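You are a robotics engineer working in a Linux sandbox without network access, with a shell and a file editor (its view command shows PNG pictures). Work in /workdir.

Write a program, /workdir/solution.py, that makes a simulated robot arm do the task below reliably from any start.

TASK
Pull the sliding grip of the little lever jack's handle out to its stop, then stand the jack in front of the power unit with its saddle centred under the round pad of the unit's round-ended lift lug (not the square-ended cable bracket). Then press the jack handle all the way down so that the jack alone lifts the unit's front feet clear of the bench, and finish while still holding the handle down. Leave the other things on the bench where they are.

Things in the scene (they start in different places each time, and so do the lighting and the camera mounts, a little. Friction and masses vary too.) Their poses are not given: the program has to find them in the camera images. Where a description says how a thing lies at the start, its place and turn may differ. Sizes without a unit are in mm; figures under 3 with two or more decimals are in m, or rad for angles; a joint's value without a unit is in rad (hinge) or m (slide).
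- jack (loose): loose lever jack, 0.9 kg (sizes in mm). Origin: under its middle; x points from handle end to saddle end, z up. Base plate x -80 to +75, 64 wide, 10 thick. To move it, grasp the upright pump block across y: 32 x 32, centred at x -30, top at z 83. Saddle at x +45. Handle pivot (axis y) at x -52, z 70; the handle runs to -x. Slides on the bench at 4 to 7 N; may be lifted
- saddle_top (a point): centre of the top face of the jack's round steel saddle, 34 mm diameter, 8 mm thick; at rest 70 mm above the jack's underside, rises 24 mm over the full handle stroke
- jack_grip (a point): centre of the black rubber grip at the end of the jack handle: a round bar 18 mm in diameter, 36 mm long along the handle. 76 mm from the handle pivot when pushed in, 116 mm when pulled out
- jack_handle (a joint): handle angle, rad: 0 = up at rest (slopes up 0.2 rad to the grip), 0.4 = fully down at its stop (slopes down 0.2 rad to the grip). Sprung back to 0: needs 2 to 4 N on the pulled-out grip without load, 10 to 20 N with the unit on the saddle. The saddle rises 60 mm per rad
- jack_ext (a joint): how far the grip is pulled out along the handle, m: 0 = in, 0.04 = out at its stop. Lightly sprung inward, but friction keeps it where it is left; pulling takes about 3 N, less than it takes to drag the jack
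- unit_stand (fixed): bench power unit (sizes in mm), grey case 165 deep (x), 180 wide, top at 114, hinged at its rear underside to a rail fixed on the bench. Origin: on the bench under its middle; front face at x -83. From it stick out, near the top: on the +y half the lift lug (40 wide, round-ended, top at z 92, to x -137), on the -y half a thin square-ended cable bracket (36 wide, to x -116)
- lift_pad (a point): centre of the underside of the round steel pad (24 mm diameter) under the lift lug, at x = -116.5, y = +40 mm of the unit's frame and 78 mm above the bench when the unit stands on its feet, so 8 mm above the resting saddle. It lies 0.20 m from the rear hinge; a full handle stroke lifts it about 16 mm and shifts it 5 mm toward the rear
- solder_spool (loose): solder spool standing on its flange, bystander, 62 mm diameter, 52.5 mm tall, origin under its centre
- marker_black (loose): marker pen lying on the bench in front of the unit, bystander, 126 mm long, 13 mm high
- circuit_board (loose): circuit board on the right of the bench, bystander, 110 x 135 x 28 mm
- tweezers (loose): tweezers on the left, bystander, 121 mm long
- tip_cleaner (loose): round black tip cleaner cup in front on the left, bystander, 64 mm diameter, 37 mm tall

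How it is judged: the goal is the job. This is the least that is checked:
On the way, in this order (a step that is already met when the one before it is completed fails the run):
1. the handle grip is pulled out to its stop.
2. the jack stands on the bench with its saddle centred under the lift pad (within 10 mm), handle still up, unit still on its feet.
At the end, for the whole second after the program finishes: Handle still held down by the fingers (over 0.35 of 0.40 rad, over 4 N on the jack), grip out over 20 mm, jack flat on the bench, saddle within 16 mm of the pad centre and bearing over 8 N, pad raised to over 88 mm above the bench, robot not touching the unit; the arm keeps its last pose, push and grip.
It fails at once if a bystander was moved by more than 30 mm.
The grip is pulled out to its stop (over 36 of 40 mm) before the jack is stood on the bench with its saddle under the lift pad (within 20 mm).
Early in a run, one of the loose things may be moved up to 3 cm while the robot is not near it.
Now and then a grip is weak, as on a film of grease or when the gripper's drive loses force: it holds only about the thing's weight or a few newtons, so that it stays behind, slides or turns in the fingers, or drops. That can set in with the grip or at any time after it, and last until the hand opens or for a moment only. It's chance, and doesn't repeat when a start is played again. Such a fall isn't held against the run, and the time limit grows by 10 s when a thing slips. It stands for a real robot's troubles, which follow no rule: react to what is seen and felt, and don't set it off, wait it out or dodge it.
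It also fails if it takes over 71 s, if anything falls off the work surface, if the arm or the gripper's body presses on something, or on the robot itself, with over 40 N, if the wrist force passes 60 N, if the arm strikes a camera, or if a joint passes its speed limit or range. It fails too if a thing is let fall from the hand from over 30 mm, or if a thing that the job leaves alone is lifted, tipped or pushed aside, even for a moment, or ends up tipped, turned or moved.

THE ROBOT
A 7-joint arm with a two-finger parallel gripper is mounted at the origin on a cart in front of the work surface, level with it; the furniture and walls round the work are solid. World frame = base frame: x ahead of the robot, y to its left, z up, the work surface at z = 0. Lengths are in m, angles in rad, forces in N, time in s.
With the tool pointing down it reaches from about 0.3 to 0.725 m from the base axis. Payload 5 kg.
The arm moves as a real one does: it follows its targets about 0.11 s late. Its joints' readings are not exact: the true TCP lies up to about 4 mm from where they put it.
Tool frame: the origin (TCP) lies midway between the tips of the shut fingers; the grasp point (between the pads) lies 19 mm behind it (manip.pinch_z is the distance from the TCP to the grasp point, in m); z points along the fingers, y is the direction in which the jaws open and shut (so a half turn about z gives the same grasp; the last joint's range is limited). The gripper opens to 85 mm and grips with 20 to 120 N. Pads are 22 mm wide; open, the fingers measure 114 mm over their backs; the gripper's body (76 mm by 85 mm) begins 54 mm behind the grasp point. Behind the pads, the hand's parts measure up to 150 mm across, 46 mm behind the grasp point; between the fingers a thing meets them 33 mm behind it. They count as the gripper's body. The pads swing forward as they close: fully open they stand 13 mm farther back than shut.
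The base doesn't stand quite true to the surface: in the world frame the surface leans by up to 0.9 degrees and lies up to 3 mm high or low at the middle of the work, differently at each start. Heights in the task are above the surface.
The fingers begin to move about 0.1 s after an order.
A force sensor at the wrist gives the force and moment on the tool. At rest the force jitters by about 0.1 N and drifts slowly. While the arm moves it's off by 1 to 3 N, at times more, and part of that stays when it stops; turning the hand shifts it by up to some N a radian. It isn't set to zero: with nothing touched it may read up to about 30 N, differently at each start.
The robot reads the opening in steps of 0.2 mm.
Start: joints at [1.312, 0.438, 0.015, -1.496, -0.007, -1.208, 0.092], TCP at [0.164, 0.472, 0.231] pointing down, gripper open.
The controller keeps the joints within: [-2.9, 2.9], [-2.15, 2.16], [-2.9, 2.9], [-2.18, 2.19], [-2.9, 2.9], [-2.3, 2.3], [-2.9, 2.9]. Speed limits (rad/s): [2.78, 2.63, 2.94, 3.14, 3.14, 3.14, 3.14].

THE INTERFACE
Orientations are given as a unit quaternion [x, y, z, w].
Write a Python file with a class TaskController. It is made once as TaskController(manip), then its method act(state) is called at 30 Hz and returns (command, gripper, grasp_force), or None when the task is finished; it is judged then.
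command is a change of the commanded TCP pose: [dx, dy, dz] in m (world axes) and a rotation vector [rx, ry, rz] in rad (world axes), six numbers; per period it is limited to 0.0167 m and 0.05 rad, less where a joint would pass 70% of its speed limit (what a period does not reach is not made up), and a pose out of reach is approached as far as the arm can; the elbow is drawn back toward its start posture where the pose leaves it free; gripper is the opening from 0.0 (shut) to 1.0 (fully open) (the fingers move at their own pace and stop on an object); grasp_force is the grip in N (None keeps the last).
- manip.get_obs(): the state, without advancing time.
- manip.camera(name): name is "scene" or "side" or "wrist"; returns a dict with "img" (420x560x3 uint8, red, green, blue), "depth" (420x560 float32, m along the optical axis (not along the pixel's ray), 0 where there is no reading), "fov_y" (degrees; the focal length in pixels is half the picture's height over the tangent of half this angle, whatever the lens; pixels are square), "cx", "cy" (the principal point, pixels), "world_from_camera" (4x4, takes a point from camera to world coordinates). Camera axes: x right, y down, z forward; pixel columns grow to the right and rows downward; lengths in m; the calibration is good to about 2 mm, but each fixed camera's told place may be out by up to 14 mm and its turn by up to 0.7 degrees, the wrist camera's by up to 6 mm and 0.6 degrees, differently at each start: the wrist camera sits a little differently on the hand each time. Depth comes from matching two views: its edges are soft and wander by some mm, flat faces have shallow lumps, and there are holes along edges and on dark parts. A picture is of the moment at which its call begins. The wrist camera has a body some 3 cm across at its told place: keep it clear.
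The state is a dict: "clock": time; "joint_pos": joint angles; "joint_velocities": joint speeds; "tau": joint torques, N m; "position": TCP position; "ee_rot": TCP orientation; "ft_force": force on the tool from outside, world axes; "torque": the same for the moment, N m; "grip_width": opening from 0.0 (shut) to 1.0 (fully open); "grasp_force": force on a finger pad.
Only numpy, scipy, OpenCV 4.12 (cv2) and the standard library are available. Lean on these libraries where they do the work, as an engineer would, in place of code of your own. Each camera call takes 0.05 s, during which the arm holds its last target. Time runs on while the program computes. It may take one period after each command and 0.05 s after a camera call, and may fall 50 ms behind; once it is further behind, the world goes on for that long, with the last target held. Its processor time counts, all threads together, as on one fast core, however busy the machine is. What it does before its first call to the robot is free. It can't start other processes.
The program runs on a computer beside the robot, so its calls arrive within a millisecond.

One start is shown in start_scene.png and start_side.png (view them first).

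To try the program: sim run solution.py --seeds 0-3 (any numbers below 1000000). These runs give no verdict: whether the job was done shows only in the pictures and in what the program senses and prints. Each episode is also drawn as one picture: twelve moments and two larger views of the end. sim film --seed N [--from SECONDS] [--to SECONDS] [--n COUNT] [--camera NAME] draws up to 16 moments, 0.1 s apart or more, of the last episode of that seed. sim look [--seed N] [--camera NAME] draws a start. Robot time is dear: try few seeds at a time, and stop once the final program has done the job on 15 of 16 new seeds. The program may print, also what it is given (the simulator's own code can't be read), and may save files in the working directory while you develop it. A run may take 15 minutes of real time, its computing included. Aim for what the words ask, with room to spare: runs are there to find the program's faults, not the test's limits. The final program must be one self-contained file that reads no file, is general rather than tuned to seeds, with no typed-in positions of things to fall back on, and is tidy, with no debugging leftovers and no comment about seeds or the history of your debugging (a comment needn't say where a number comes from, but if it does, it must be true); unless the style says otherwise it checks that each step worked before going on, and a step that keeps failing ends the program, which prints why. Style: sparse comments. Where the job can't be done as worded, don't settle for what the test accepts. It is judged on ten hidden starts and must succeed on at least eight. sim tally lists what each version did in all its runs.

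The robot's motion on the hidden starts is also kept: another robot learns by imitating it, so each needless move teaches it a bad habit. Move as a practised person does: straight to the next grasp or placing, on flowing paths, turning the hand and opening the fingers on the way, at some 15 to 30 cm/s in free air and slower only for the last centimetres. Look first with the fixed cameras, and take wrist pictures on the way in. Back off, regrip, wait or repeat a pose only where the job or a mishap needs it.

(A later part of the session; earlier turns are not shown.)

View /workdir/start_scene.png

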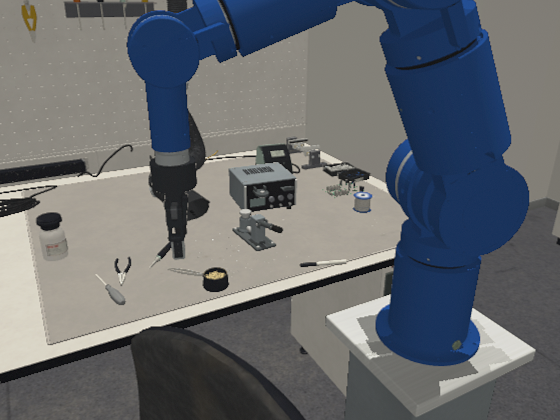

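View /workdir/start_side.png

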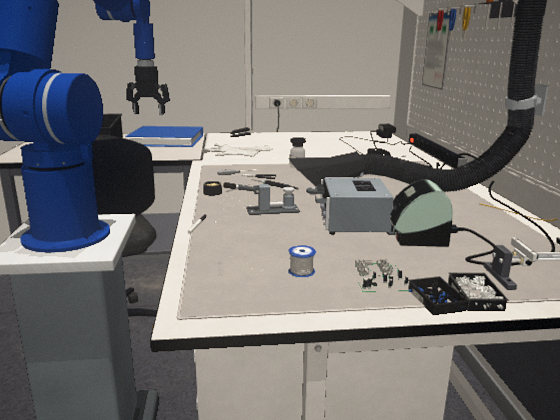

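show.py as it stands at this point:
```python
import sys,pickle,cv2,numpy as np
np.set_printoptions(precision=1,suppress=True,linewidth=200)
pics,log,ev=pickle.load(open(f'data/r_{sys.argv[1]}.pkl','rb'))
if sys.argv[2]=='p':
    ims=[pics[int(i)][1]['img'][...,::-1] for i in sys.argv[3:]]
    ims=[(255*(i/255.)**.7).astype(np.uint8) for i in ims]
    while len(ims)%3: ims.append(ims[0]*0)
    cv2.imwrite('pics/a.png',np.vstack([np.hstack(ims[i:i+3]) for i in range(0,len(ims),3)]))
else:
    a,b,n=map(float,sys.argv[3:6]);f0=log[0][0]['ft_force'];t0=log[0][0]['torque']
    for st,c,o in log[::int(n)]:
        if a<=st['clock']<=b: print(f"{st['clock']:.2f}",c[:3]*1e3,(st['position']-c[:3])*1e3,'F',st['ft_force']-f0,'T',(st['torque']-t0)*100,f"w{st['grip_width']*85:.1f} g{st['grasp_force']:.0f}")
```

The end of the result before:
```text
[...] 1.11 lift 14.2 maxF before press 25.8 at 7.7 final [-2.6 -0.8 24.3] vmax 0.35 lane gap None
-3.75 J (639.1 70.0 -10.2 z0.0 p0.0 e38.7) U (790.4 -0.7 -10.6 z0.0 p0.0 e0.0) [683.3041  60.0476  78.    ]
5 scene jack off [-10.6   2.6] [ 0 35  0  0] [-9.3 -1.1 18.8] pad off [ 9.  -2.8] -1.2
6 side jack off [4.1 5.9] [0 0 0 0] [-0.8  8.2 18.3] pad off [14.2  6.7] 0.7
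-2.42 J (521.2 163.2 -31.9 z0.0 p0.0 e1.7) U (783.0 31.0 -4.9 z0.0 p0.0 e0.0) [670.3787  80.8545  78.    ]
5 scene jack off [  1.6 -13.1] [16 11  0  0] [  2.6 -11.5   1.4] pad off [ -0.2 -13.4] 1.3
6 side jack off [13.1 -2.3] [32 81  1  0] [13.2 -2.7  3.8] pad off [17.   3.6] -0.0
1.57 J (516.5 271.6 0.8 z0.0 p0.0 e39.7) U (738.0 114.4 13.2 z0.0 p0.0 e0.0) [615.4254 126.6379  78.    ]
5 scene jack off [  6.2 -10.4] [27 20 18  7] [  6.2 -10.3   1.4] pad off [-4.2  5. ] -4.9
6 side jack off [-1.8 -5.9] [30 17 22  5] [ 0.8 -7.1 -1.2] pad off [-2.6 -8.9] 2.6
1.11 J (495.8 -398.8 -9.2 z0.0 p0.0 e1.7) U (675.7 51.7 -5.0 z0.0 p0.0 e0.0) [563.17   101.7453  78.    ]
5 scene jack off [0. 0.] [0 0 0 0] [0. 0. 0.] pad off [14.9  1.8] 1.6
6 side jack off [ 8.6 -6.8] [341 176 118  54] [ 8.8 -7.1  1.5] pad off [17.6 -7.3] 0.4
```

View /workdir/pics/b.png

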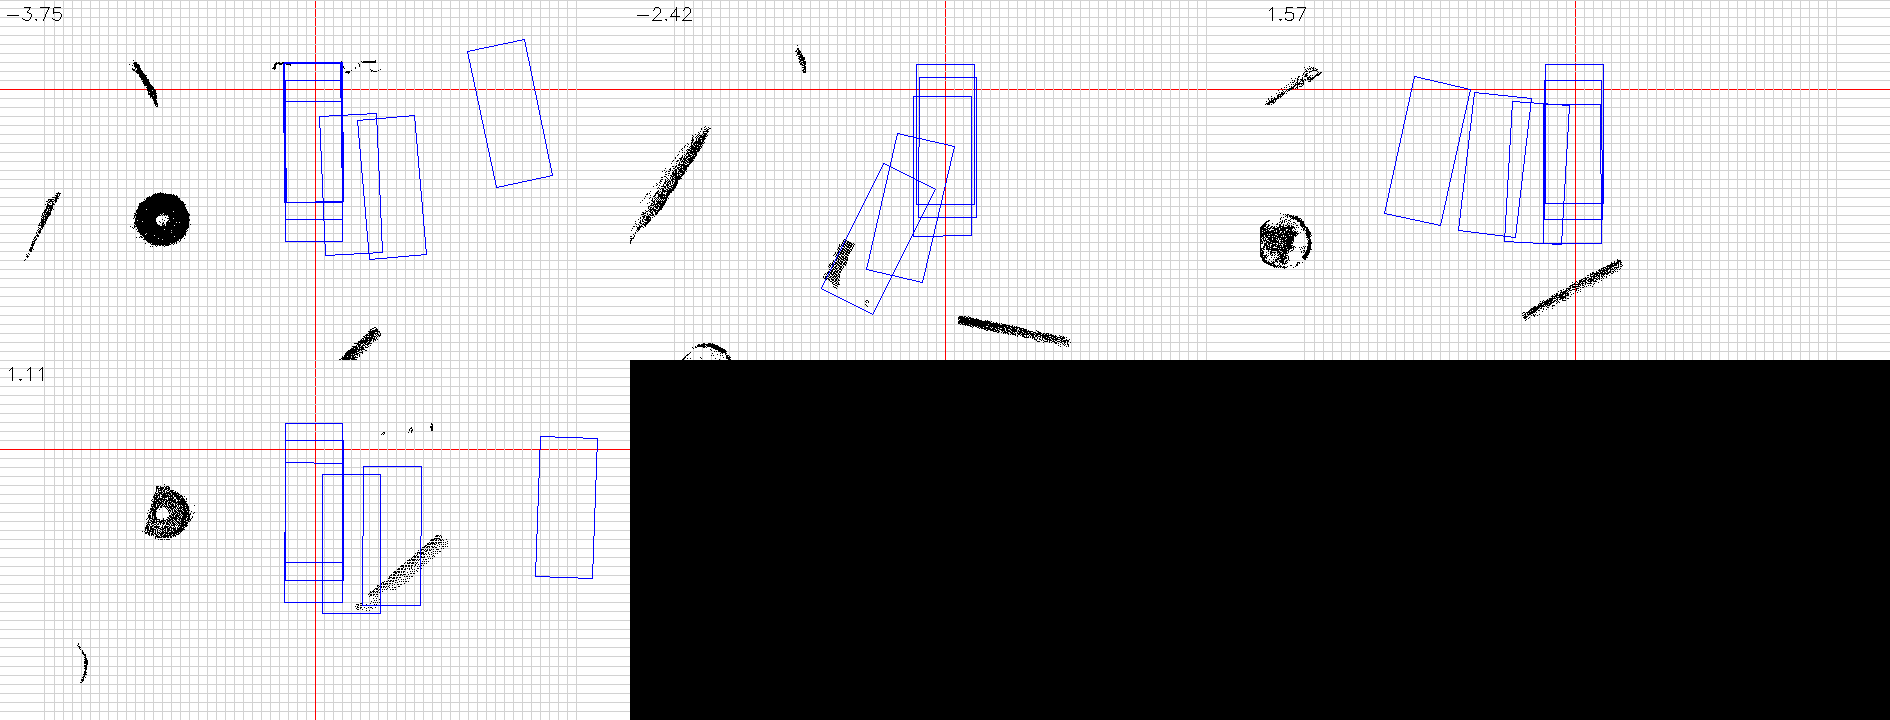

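```bash
cd /workdir; echo S5; python3 show.py -2.42 l 2.7 6.3 2; echo S6;  python3 show.py 1.57 l 2.0 5.0 2; echo S4; python3 show.py -3.75 l 12.0 14.4 2;  python3 show.py -3.75 l 18.6 19.8 1; python3 show.py -2.42 p 3 4 7 8 5 6; cp pics/a.png pics/c.png;  python3 show.py 1.57 p 3 4 7 8 5 6
```

View /workdir/pics/c.png

View /workdir/pics/a.png

```text
S5
2.73 [473.  194.  179.7] [ 3.4  4.2 23.9] F [ 1.9 -0.2  1.1] T [-15.6  -2.4 -64.2] w56.0 g0
2.79 [472.8 193.8 165.9] [ 2.   3.8 28.6] F [ 1.5 -0.8  0.9] T [-17.1   2.7 -63.6] w56.0 g0
2.86 [472.8 193.8 150.4] [ 0.5  3.  32.7] F [ 0.5 -0.7  0.5] T [-18.5   3.6 -64.4] w56.0 g0
2.92 [472.8 193.8 134.4] [ 0.4  2.3 35.6] F [ 2.1 -1.2  0.6] T [-16.8   2.3 -64.8] w56.0 g0
3.04 [472.7 193.9 118.7] [-1.2  0.6 27.6] F [ 0.5 -1.1 -0.7] T [-19.2   8.9 -62.3] w56.0 g0
3.11 [472.3 194.  104.4] [ 0.7  0.6 31.3] F [ 1.2 -0.9  0.9] T [-16.4   1.  -62.5] w56.0 g0
3.17 [471.8 194.2  92.3] [ 2.7  0.4 30.7] F [ 2.  -1.7  1.2] T [-17.6  -0.6 -63.1] w56.0 g0
3.24 [471.5 194.4  82.9] [ 2.2 -0.2 25.9] F [ 1.5 -0.9  0.6] T [-17.9   1.3 -63.6] w56.0 g0
3.31 [471.3 194.4  76.5] [ 0.8 -0.6 19.1] F [ 0.9 -1.   0.4] T [-16.9   1.3 -64.3] w56.0 g0
3.38 [471.3 194.5  72.7] [-0.4 -0.4 12.3] F [ 1.1 -0.6 -0.4] T [-17.6   2.6 -63.2] w56.0 g0
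3.44 [471.3 194.5  71.1] [-0.8  0.1  6.7] F [ 0.7 -1.  -0.5] T [-16.7   0.9 -63.4] w56.0 g0
3.51 [471.3 194.5  70.8] [-0.8  0.7  2.8] F [ 1.1 -0.7 -0.6] T [-17.4   0.8 -63.2] w56.0 g0
3.58 [471.3 194.5  70.8] [-0.8  1.5  1.1] F [ 1.3 -0.5  0.1] T [-14.9   2.  -62.9] w56.0 g0
3.74 [471.3 194.5  70.8] [-0.4  0.6 -0.5] F [ 1.2 -0.9 -0.1] T [-17.5   1.9 -62.9] w42.8 g0
3.81 [471.3 194.5  70.8] [-0.4  0.2 -0.8] F [ 1.1 -0.7  0. ] T [-17.7   1.4 -62.8] w32.8 g0
3.88 [471.3 194.5  70.8] [-0.5 -0.3 -1.3] F [ 1.3 -0.9 -0.1] T [-17.1   1.5 -62.9] w23.0 g0
3.94 [471.3 194.5  70.8] [-0.7 -0.3 -1.7] F [ 1.9 -0.5  3.4] T [-11.1 -15.3 -55. ] w16.5 g39
4.01 [470.9 194.7  70.8] [-0.2 -0.4 -1.6] F [ 2.5 -3.   2. ] T [-53.1 -19.7 -60.3] w16.5 g39
4.08 [469.5 195.5  71.2] [ 1.3 -1.  -1.4] F [ 2.6 -1.4 -4.2] T [-28.9 -17.9 -60.4] w16.5 g39
4.14 [466.7 197.2  71.8] [ 3.7 -2.5 -1.5] F [ 3.  -3.5 -0.7] T [-86.6 -23.3 -49.6] w13.8 g64
4.21 [462.5 199.7  72.8] [ 7.4 -4.8 -1.7] F [ 4.9 -3.1 -1.7] T [-75.2 -45.1 -47.7] w13.8 g82
4.28 [457.3 202.8  74.1] [10.7 -7.7 -2.2] F [ 4.2 -1.6 -4.9] T [-40.2 -43.4 -49.1] w13.8 g82
4.34 [451.7 206.1  75.4] [12.1 -9.7 -2.7] F [ 4.1 -2.1 -4.9] T [-44.4 -31.7 -54.1] w13.8 g82
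4.41 [446.5 209.2  76.6] [11.6 -9.6 -2.7] F [ 3.5 -2.  -5.4] T [-47.9 -18.3 -60.3] w13.8 g82
4.47 [442.3 211.6  77.6] [ 9.6 -7.6 -2.1] F [ 2.2 -1.1 -6. ] T [-43.5  -5.2 -63.7] w13.8 g83
4.54 [439.6 213.3  78.2] [ 6.7 -4.7 -1. ] F [ 1.5 -1.7 -6. ] T [-36.    4.8 -63.4] w13.8 g83
4.61 [438.2 214.1  78.6] [ 3.8 -1.9  0.2] F [ 1.9 -1.2 -6.2] T [-32.6   8.7 -64.7] w13.8 g83
4.67 [437.8 214.3  78.7] [1.3 0.4 0.9] F [ 2.  -1.2 -6.1] T [-30.7  10.9 -64.1] w13.8 g83
4.74 [437.8 214.3  78.7] [0.  1.6 1.2] F [ 2.1 -1.  -5.8] T [-30.    7.8 -62.7] w13.8 g83
4.81 [437.8 214.3  78.7] [-0.5  2.1  1. ] F [ 2.3 -2.  -6.3] T [-41.7   1.  -65.2] w13.8 g83
4.88 [437.8 214.3  78.7] [-0.9  2.7  0.6] F [ 1.9 -1.8 -6.2] T [-38.9   4.7 -66. ] w13.8 g83
4.99 [437.8 214.3  78.7] [-1.2  2.6 -0.1] F [-0.8  1.8 -3.9] T [ 31.7  52.4 -52.4] w13.8 g83
5.06 [437.8 214.3  78.7] [-1.   2.1 -0.1] F [ 1.4 -0.2 -0.4] T [-10.1  -2.1 -63.5] w17.4 g0
5.12 [437.8 214.3  78.7] [-0.3  1.   0.3] F [ 1.6 -0.7  0.1] T [-17.    0.8 -63.4] w27.0 g0
5.19 [437.8 214.3  78.9] [0.5 0.7 0.5] F [ 1.5 -0.6  0.2] T [-16.3   0.5 -63. ] w37.0 g0
5.26 [437.8 214.3  80.3] [ 0.7  0.4 -0.7] F [ 1.4 -0.8  0.1] T [-17.5   1.3 -63. ] w46.8 g0
5.33 [437.8 214.3  84. ] [ 0.7  0.5 -4.2] F [ 1.3 -0.7 -0. ] T [-17.2   1.8 -63.2] w55.5 g0
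5.39 [437.8 214.3  90.4] [ 1.4  0.9 -9.5] F [ 1.3 -0.5 -0.8] T [-17.4   2.9 -63.4] w56.0 g0
5.46 [437.8 214.3  99.4] [  1.2   0.7 -15.9] F [ 2.  -0.  -1.3] T [-16.9  -3.4 -64. ] w56.0 g0
5.53 [437.8 214.3 110.4] [ -2.1  -1.2 -21.9] F [ 1.1 -0.9 -1.2] T [-19.5   4.1 -63.1] w56.0 g0
5.59 [438.2 214.1 122.3] [ -3.6  -1.7 -25.2] F [ 1.5 -0.7 -1.3] T [-20.8   3.1 -63.2] w56.0 g0
5.66 [440.7 212.7 134. ] [ -5.2   0.2 -25.3] F [ 0.7 -1.  -0.9] T [-17.9   1.4 -61.7] w56.0 g0
5.72 [446.9 209.3 144.1] [-10.    3.8 -22.7] F [1.3 0.4 0.1] T [-16.3   2.6 -63.4] w56.0 g0
5.79 [456.8 203.8 151.8] [-17.1   8.7 -17.9] F [ 0.6 -0.6  0.6] T [-17.    7.8 -62.2] w56.0 g0
5.86 [469.3 196.9 156.8] [-23.6  13.4 -11.6] F [ 0.2 -0.5  1.4] T [-13.7   8.2 -63.3] w56.0 g0
5.92 [482.4 189.6 159.3] [-26.7  16.4  -5. ] F [-0.3 -0.7 -0.7] T [-16.1  10.5 -63.1] w56.0 g0
5.99 [493.8 183.3 160. ] [-24.8  16.7   2.3] F [ 0.7 -0.8  1.4] T [-15.5   4.3 -64.2] w56.0 g0
6.06 [501.9 178.8 160. ] [-18.6  13.8   7. ] F [ 1.5 -1.   0.9] T [-18.7  -0.9 -65.2] w56.0 g0
6.12 [506.2 176.5 160. ] [-10.7   8.8   8.1] F [ 1.8 -0.7  0.3] T [-19.9  -2.  -64.6] w56.0 g0
6.19 [507.4 175.8 160. ] [-3.6  3.5  6.7] F [ 1.9 -1.9  0.1] T [-21.2  -3.1 -64.3] w56.0 g0
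6.26 [507.5 175.7 160. ] [0.1 0.  4.5] F [ 1.9 -1.2 -0.2] T [-22.1  -2.5 -64.1] w56.0 g0
S6
2.06 [362.7 273.1 155.9] [ 3.6 -0.1 33.3] F [ 0.2 -1.2  0.4] T [ -4.2   8.  -51.3] w56.0 g0
2.12 [362.7 273.1 140.5] [ 4.2 -2.7 36.9] F [ 0.4 -1.1  0.7] T [ -6.3   6.5 -51.9] w56.0 g0
2.24 [362.7 273.  125.2] [ 3.  -4.9 30.1] F [-0.2 -2.1 -0.5] T [ -9.   10.4 -51.2] w56.0 g0
2.31 [362.5 272.6 111.1] [ 4.3 -3.  33.8] F [ 0.8 -0.7  0.8] T [ -2.5   4.6 -51.4] w56.0 g0
2.38 [362.2 272.1  99. ] [ 5.6 -1.4 33.4] F [ 0.5 -0.7  0.1] T [ -1.2   2.7 -51.1] w56.0 g0
2.44 [362.  271.8  89.5] [ 5.1 -1.8 28.9] F [ 0.4 -1.6 -0. ] T [ -3.6   5.1 -50.8] w56.0 g0
2.51 [361.9 271.6  82.7] [ 4.  -2.9 22.6] F [ 0.9 -1.8  0.1] T [ -4.5   5.3 -50.9] w56.0 g0
2.58 [361.9 271.6  78.5] [ 3.3 -3.8 16.2] F [ 1.1 -1.5 -0.1] T [ -3.    6.4 -51.7] w56.0 g0
2.64 [361.9 271.6  76.6] [ 3.  -4.1 10.6] F [ 0.9 -1.4 -0.4] T [ -6.6   5.2 -51.5] w56.0 g0
2.71 [361.9 271.6  76.1] [ 2.6 -3.2  6.2] F [ 0.8 -1.2 -0.8] T [ -5.1   4.7 -51.8] w56.0 g0
2.77 [361.9 271.6  76.1] [ 1.7 -1.6  3.4] F [ 0.7 -1.7  0. ] T [ -3.7   5.  -51.1] w56.0 g0
2.94 [361.9 271.6  76.1] [0.3 1.  1.6] F [ 0.9 -1.4 -0.3] T [ -3.5   4.1 -51.7] w42.8 g0
3.01 [361.9 271.6  76.1] [0.5 0.7 1.4] F [ 0.7 -1.2  0.2] T [ -4.    3.9 -50.6] w32.8 g0
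3.08 [361.9 271.6  76.1] [0.5 0.2 1.1] F [ 0.9 -1.1  0.1] T [ -4.1   3.8 -51.2] w23.0 g0
3.14 [361.9 271.6  76.1] [ 0.3 -0.1  0.6] F [ 3.1 -1.5  3.3] T [-17.6 -38.  -54.1] w16.5 g39
3.21 [361.4 271.6  76.2] [ 0.4 -0.2 -0.1] F [ 2.6 -2.7  1.4] T [-16.2 -27.  -62.4] w13.8 g49
3.27 [359.7 271.6  76.5] [ 2.  -0.2 -1.1] F [ 1.9 -3.   2.3] T [-18.  -20.2 -63.5] w13.8 g51
3.34 [356.3 271.5  77.2] [ 4.9 -0.3 -2.4] F [ 4.  -1.6  2. ] T [ -0.7 -52.5 -62.8] w13.8 g50
3.41 [351.4 271.4  78.2] [ 8.5 -0.8 -3.7] F [3.7 0.4 1.9] T [ 33.3 -52.6 -56. ] w13.8 g50
3.48 [345.6 271.2  79.4] [11.9 -1.9 -4.3] F [4.2 0.2 2. ] T [ 41.6 -55.7 -48.2] w13.8 g51
3.54 [339.7 271.1  80.6] [13.2 -2.3 -4.1] F [ 4.3 -0.7  1. ] T [ 35.1 -57.6 -48.4] w13.8 g51
3.61 [334.6 270.9  81.6] [11.7 -1.4 -3.2] F [ 3.9 -2.   1.7] T [  8.4 -55.7 -55.1] w13.8 g51
3.67 [331.  270.8  82.3] [ 8.3  0.2 -2. ] F [ 3.5 -1.8  0.3] T [ -1.1 -53.3 -64.7] w13.8 g50
3.74 [329.  270.8  82.7] [ 4.3  1.7 -0.7] F [ 3.4 -2.4 -0.9] T [ -9.4 -42.6 -69.2] w13.8 g50
3.81 [328.4 270.8  82.9] [0.9 2.7 0.3] F [ 2.6 -1.  -1.5] T [  8.3 -24.2 -69.3] w13.8 g50
3.88 [328.3 270.8  82.9] [-1.1  2.7  0.8] F [ 2.4 -1.3 -3.8] T [  5.5 -27.4 -68.4] w13.8 g50
3.94 [328.3 270.8  82.9] [-1.3  2.1  0.8] F [ 2.2 -1.3 -3.8] T [  5.3 -18.4 -66. ] w13.8 g50
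4.01 [328.3 270.8  82.9] [-1.2  1.7  0.7] F [ 0.6 -1.4 -3.1] T [  3.8   9.7 -64.8] w13.8 g50
4.12 [328.3 270.8  82.9] [-0.8  0.4  0.6] F [-1.5 -1.7 -2.4] T [  2.4  44.6 -62. ] w13.8 g51
4.19 [328.3 270.8  82.9] [-0.4 -0.6  0.5] F [-1.1 -1.3 -2. ] T [  6.6  44.1 -59.2] w13.8 g51
4.26 [328.3 270.8  82.9] [ 0.6 -1.   0.4] F [ 0.9 -1.2  0.1] T [ -3.8   1.5 -51.8] w22.1 g0
4.33 [328.3 270.8  82.9] [ 0.8 -0.7  0.3] F [ 0.6 -1.2  0.1] T [ -3.4   4.3 -52.2] w32.1 g0
4.39 [328.3 270.8  83.6] [ 0.5 -0.2 -0.4] F [ 0.5 -0.9 -0. ] T [ -3.1   4.3 -51.7] w41.9 g0
4.46 [328.3 270.8  85.9] [ 0.3  0.2 -2.5] F [ 0.6 -1.2 -0.3] T [ -3.9   5.3 -51.5] w51.7 g0
4.53 [328.3 270.8  90.6] [ 0.7  0.6 -6.5] F [ 0.5 -1.4  0. ] T [ -2.7   4.4 -50.8] w56.0 g0
4.59 [328.3 270.8  98. ] [  1.6   1.  -12.1] F [ 1.6 -0.6 -0.3] T [  2.6  -3.1 -51.4] w56.0 g0
4.66 [328.3 270.8 107.6] [ -0.6  -1.2 -18.1] F [ 0.2 -1.5 -0.5] T [ -5.4   4.9 -51.4] w56.0 g0
4.72 [328.4 270.8 118.6] [ -2.6  -3.  -22.7] F [ 0.2 -1.4 -0.8] T [ -6.7   6.7 -51.9] w56.0 g0
4.79 [329.8 270.8 129.9] [ -3.5  -2.4 -24.4] F [ 1.1 -1.4 -0.3] T [ -3.5   4.1 -52.2] w56.0 g0
4.86 [334.7 271.1 140.4] [ -7.4  -1.7 -23.5] F [ 0.8 -1.3 -0.2] T [ -4.4   3.9 -52.9] w56.0 g0
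4.92 [343.9 271.5 148.9] [-15.3  -0.8 -20. ] F [ 0.6 -1.  -0.1] T [ -3.2   8.6 -50.7] w56.0 g0
4.99 [356.9 272.1 154.9] [-23.8  -0.4 -14.4] F [-0.1 -1.2 -0.1] T [ -1.4  12.9 -52.1] w56.0 g0
S4
12.03 [486.   97.7 121.3] [25.7 -5.6  0.2] F [0.1 0.6 0.1] T [ 1.2 -2.5  6.7] w42.8 g0
12.15 [478.7  99.1 121.3] [ 9.4 -2.5  0.2] F [-1.6  1.5 -0. ] T [3.8 5.5 7. ] w25.4 g0
12.22 [474.7  99.9 121.3] [ 7.7 -1.5  0.5] F [-0.1  1.5  0.1] T [ 0.7 -3.4  6.6] w15.4 g0
12.28 [473.4 100.1 121.3] [5.7 0.  0.2] F [0.4 1.8 0.1] T [ 2.6 -7.2  7.6] w5.4 g0
12.35 [473.3 100.2 121.1] [ 1.9  0.2 -0.3] F [0.3 1.6 0.3] T [ 2.2 -2.4  6.9] w0.0 g0
12.42 [473.3 100.2 120.6] [-0.2 -0.2  0.2] F [-0.3  1.4 -0. ] T [ 1.8 -2.   7. ] w0.0 g0
12.48 [473.3 100.2 119.4] [-0.1 -0.4  1.5] F [ 0.3  1.7 -0. ] T [ 1.3 -6.5  6.3] w0.0 g0
12.55 [473.3 100.2 117.4] [ 0.6 -0.2  3.5] F [ 0.4  1.4 -0.1] T [-0.2 -4.9  6.5] w0.0 g0
12.62 [473.3 100.2 114.6] [1.6 0.3 6.2] F [0.4 1.7 0.3] T [ 1.3 -5.8  7.1] w0.0 g0
12.68 [473.1 100.2 111. ] [2.3 0.6 9.1] F [0.6 1.5 0.1] T [ 1.  -4.5  7.3] w0.0 g0
12.75 [472.7 100.3 106.9] [ 2.9  0.7 11.8] F [-0.1  1.5  0.9] T [ 0.8 -4.6  7.1] w0.0 g0
12.82 [472.2 100.4 102.2] [ 3.2  0.6 12.9] F [0.6 1.6 0.6] T [ 0.3 -5.4  6.7] w0.0 g0
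12.88 [471.5 100.5  97.5] [ 2.9  0.4 12.5] F [0.5 1.6 0.3] T [ 1.4 -5.   7.9] w0.0 g0
12.95 [470.9 100.6  92.7] [ 2.2  0.2 11.4] F [-0.3  1.6  2.7] T [9.8 6.1 7. ] w0.0 g1
13.02 [470.6 100.7  88. ] [ 1.2  0.2 10.3] F [-0.6  2.9  2.8] T [20.1 14.1  6.1] w0.0 g1
13.08 [470.4 100.7  83.2] [0.4 0.3 9.7] F [-0.9  2.7  2.7] T [20.1 17.7  6.5] w0.0 g1
13.15 [470.4 100.7  78.6] [-0.   0.4  9.5] F [-1.1  2.3  9.9] T [21.2 21.2  6.8] w0.0 g5
13.22 [470.4 100.7  74.4] [0.5 0.4 9.5] F [-0.6  2.5 15.7] T [18.7 18.6  7.5] w0.0 g8
13.28 [470.4 100.7  70.8] [0.9 0.3 8.9] F [-1.2  3.1 16.6] T [22.8 22.9  7.7] w-0.0 g8
13.35 [470.4 100.7  67.9] [0.9 0.3 7.7] F [-1.9  2.6 18. ] T [18.3 15.7  7.5] w-0.0 g9
13.42 [470.4 100.7  65.8] [0.8 0.3 6.1] F [-2.2  2.9 24.8] T [21.3 27.7  8. ] w-0.0 g12
13.48 [470.4 100.7  64.4] [0.8 0.3 4.7] F [-3.9  3.  33. ] T [30.4 53.8  7.9] w-0.0 g17
13.55 [470.4 100.7  64.5] [0.8 0.3 2.6] F [-5.   2.9 38.7] T [30.9 76.   8.6] w-0.0 g20
13.62 [470.4 100.7  65.5] [0.8 0.3 0.4] F [-5.2  3.  40.8] T [30.  75.5  7.4] w-0.0 g21
13.68 [470.5 100.7  68.1] [ 0.7  0.4 -2.3] F [-4.8  3.  39.5] T [26.7 71.8  8.3] w-0.0 g20
13.75 [470.7 100.6  72.5] [ 0.6  0.4 -6.8] F [-4.5  2.6 38.9] T [24.8 65.5  7.8] w-0.0 g20
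13.82 [470.9 100.6  78.9] [  0.3   0.4 -13.1] F [-3.6  2.8 37.8] T [24.2 52.4  7.3] w-0.0 g19
13.88 [471.3 100.5  86.6] [ -1.8  -0.2 -19.3] F [ 1.   6.2 26.5] T [ 93.2 -38.1   9.5] w-0.0 g13
13.95 [471.6 100.5  94.9] [ -3.4  -0.5 -23.3] F [4.4 4.9 9.4] T [ 71.5 -97.5   8.7] w0.0 g5
14.02 [471.9 100.4 103.1] [ -3.5  -0.3 -24.3] F [ 5.3  2.6 10.9] T [  22.  -114.3    8. ] w0.0 g5
14.08 [472.2 100.4 110.2] [ -3.   -0.  -22.8] F [7.  1.6 9. ] T [ -12.6 -119.7    6.8] w0.0 g5
14.15 [472.4 100.3 115.6] [ -3.4   0.1 -19.8] F [1.6 1.9 1.4] T [ -0.  -23.8   6.8] w0.0 g1
14.22 [472.6 100.3 119.1] [ -3.7   0.3 -15.4] F [0.8 1.  1.1] T [ -5.5 -19.9   6.8] w0.0 g1
14.28 [472.6 100.3 120.8] [-2.7  0.8 -9.9] F [-0.   1.1  0. ] T [-0.1 -5.   7.5] w0.0 g0
14.35 [472.6 100.3 121.3] [-1.3  1.4 -4.8] F [0.1 1.5 0.4] T [ 1.  -6.5  7.6] w0.0 g0
18.62 [611.4  74.   53.4] [0.3 0.5 0.7] F [ 0.7  1.3 -8.9] T [3.5 2.6 6.6] w31.0 g60
18.65 [611.5  74.   53.4] [0.1 0.3 0.7] F [-0.   1.2 -9.1] T [ 2.7 12.7  8. ] w31.0 g60
18.68 [611.5  74.1  53.4] [-0.1  0.1  0.6] F [-0.   1.4 -9.1] T [ 2.7 10.   6.7] w31.0 g60
18.72 [611.5  74.1  53.4] [-0.3  0.   0.5] F [-0.2  1.4 -9.3] T [ 2.5 15.   6.8] w31.0 g60
18.75 [611.5  74.1  53.4] [-0.3 -0.1  0.5] F [-0.1  1.2 -9. ] T [ 3.3 11.9  5.9] w31.0 g60
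18.78 [611.6  74.2  53.4] [-0.4 -0.2  0.5] F [ 0.1  1.3 -9.2] T [ 3.  10.6  7. ] w31.0 g60
18.82 [611.6  74.2  53.3] [-0.3 -0.3  0.6] F [-0.2  1.4 -9.2] T [ 1.3 15.   6.3] w31.0 g60
18.85 [611.6  74.2  53. ] [-0.3 -0.4  0.9] F [ 0.3  1.  -8.9] T [-3.2  6.7  6.2] w31.0 g60
18.88 [611.6  74.2  52.6] [-0.2 -0.3  1.3] F [-0.1  1.  -9. ] T [-0.3 11.5  7.4] w31.0 g60
18.92 [611.6  74.2  52.2] [-0.3  0.1  1.6] F [ 0.   1.4 -9.1] T [ 5.6 10.6  6.9] w31.0 g60
18.95 [611.6  74.2  51.9] [-0.2  0.3  1.9] F [ 0.1  1.3 -9. ] T [ 4.3 11.4  6.9] w31.0 g60
18.98 [611.6  74.2  51.5] [-0.3  0.6  2.2] F [ 0.1  1.3 -9. ] T [ 6.2 10.2  7. ] w31.0 g60
19.02 [611.6  74.2  51.2] [-0.3  0.7  2.6] F [ 0.   1.4 -9.2] T [ 5.9 11.1  7.1] w31.0 g60
19.05 [611.6  74.2  50.8] [-0.3  0.7  2.9] F [ 0.2  1.3 -9.1] T [ 5.4 10.8  7.7] w31.0 g60
19.08 [611.6  74.2  50.5] [-0.2  0.7  3.3] F [ 0.2  1.1 -8.9] T [ 3.4 11.   7.2] w31.0 g60
19.12 [611.6  74.2  50.1] [-0.2  0.7  3.6] F [-0.4  1.8 -9.3] T [11.7 13.4  6.5] w31.0 g60
19.15 [611.6  74.2  49.8] [-0.2  0.4  4. ] F [ 0.2  1.3 -9. ] T [ 2.4 10.1  7. ] w31.0 g60
19.18 [611.6  74.2  49.4] [-0.1  0.2  4.4] F [ 0.1  1.4 -9. ] T [1.2 9.1 6.9] w31.0 g60
19.22 [611.6  74.2  49. ] [-0.1  0.   4.8] F [ 0.1  1.2 -9. ] T [ 2.  10.   7.2] w31.0 g60
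19.25 [611.6  74.2  48.7] [-0.1 -0.   5.1] F [ 0.6  1.7 -8.8] T [6.4 2.9 7.4] w31.0 g60
19.28 [611.6  74.2  48.3] [-0.3 -0.1  5.4] F [-0.1  1.3 -9. ] T [ 3.4 13.6  7.2] w31.0 g60
19.32 [611.6  74.2  48. ] [-0.2 -0.1  5.5] F [-0.1  1.3 -9.1] T [ 2.4 17.8  7.2] w31.0 g60
19.35 [611.6  74.2  47.7] [ 0.2 -0.   5.6] F [ 0.2  1.6 -8.6] T [ 4.1 10.6  7.4] w31.0 g60
19.38 [611.6  74.2  47.4] [ 0.5 -0.1  5.6] F [ 0.3  1.3 -8.6] T [4.  5.7 7.6] w31.0 g60
19.42 [611.6  74.2  47.2] [ 0.6 -0.1  5.3] F [ 0.   1.4 -8.8] T [4.1 7.9 7.2] w31.0 g60
19.45 [611.6  74.2  47. ] [ 0.6 -0.1  4.8] F [-0.3  1.6 -9. ] T [ 4.2 11.2  6.6] w31.0 g60
19.48 [611.6  74.2  46.9] [ 0.5 -0.1  4.1] F [ 0.2  1.3 -8.9] T [ 3.6 10.7  7.8] w31.0 g60
19.52 [611.6  74.2  46.8] [ 0.4 -0.1  3.4] F [ 0.3  1.5 -9. ] T [3.8 9.3 6.4] w31.0 g60
19.55 [611.6  74.2  47.2] [ 0.4 -0.3  2.4] F [-6.   6.3 29.4] T [ 97.4 147.1   2.4] w31.0 g65
19.58 [611.6  74.2  47.2] [ 0.4 -0.3  2.4] F [-13.4   9.7  62. ] T [155.3 280.6   2.4] w31.2 g69
19.62 [611.6  74.2  47.2] [ 0.4 -0.3  2.4] F [-13.4   9.6  62.3] T [149.9 280.3   2.8] w31.2 g69
19.65 [611.6  74.2  47.2] [ 0.4 -0.3  2.4] F [-13.4   9.5  62.2] T [146.8 279.    2.3] w31.2 g69
19.68 [611.6  74.2  47.2] [ 0.  -0.4  1.8] F [-2.5  0.1 -2.4] T [-7.9 16.4  7.5] w34.6 g0
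19.72 [611.6  74.2  47.3] [ 0.2 -0.1  1.8] F [0.1 1.6 0.5] T [ 3.4 -5.7  6.7] w39.5 g0
19.80 [611.6  74.2  47.6] [0.1 0.4 1.3] F [0.2 1.7 0.5] T [ 1.7 -5.9  7.8] w51.7 g0
```

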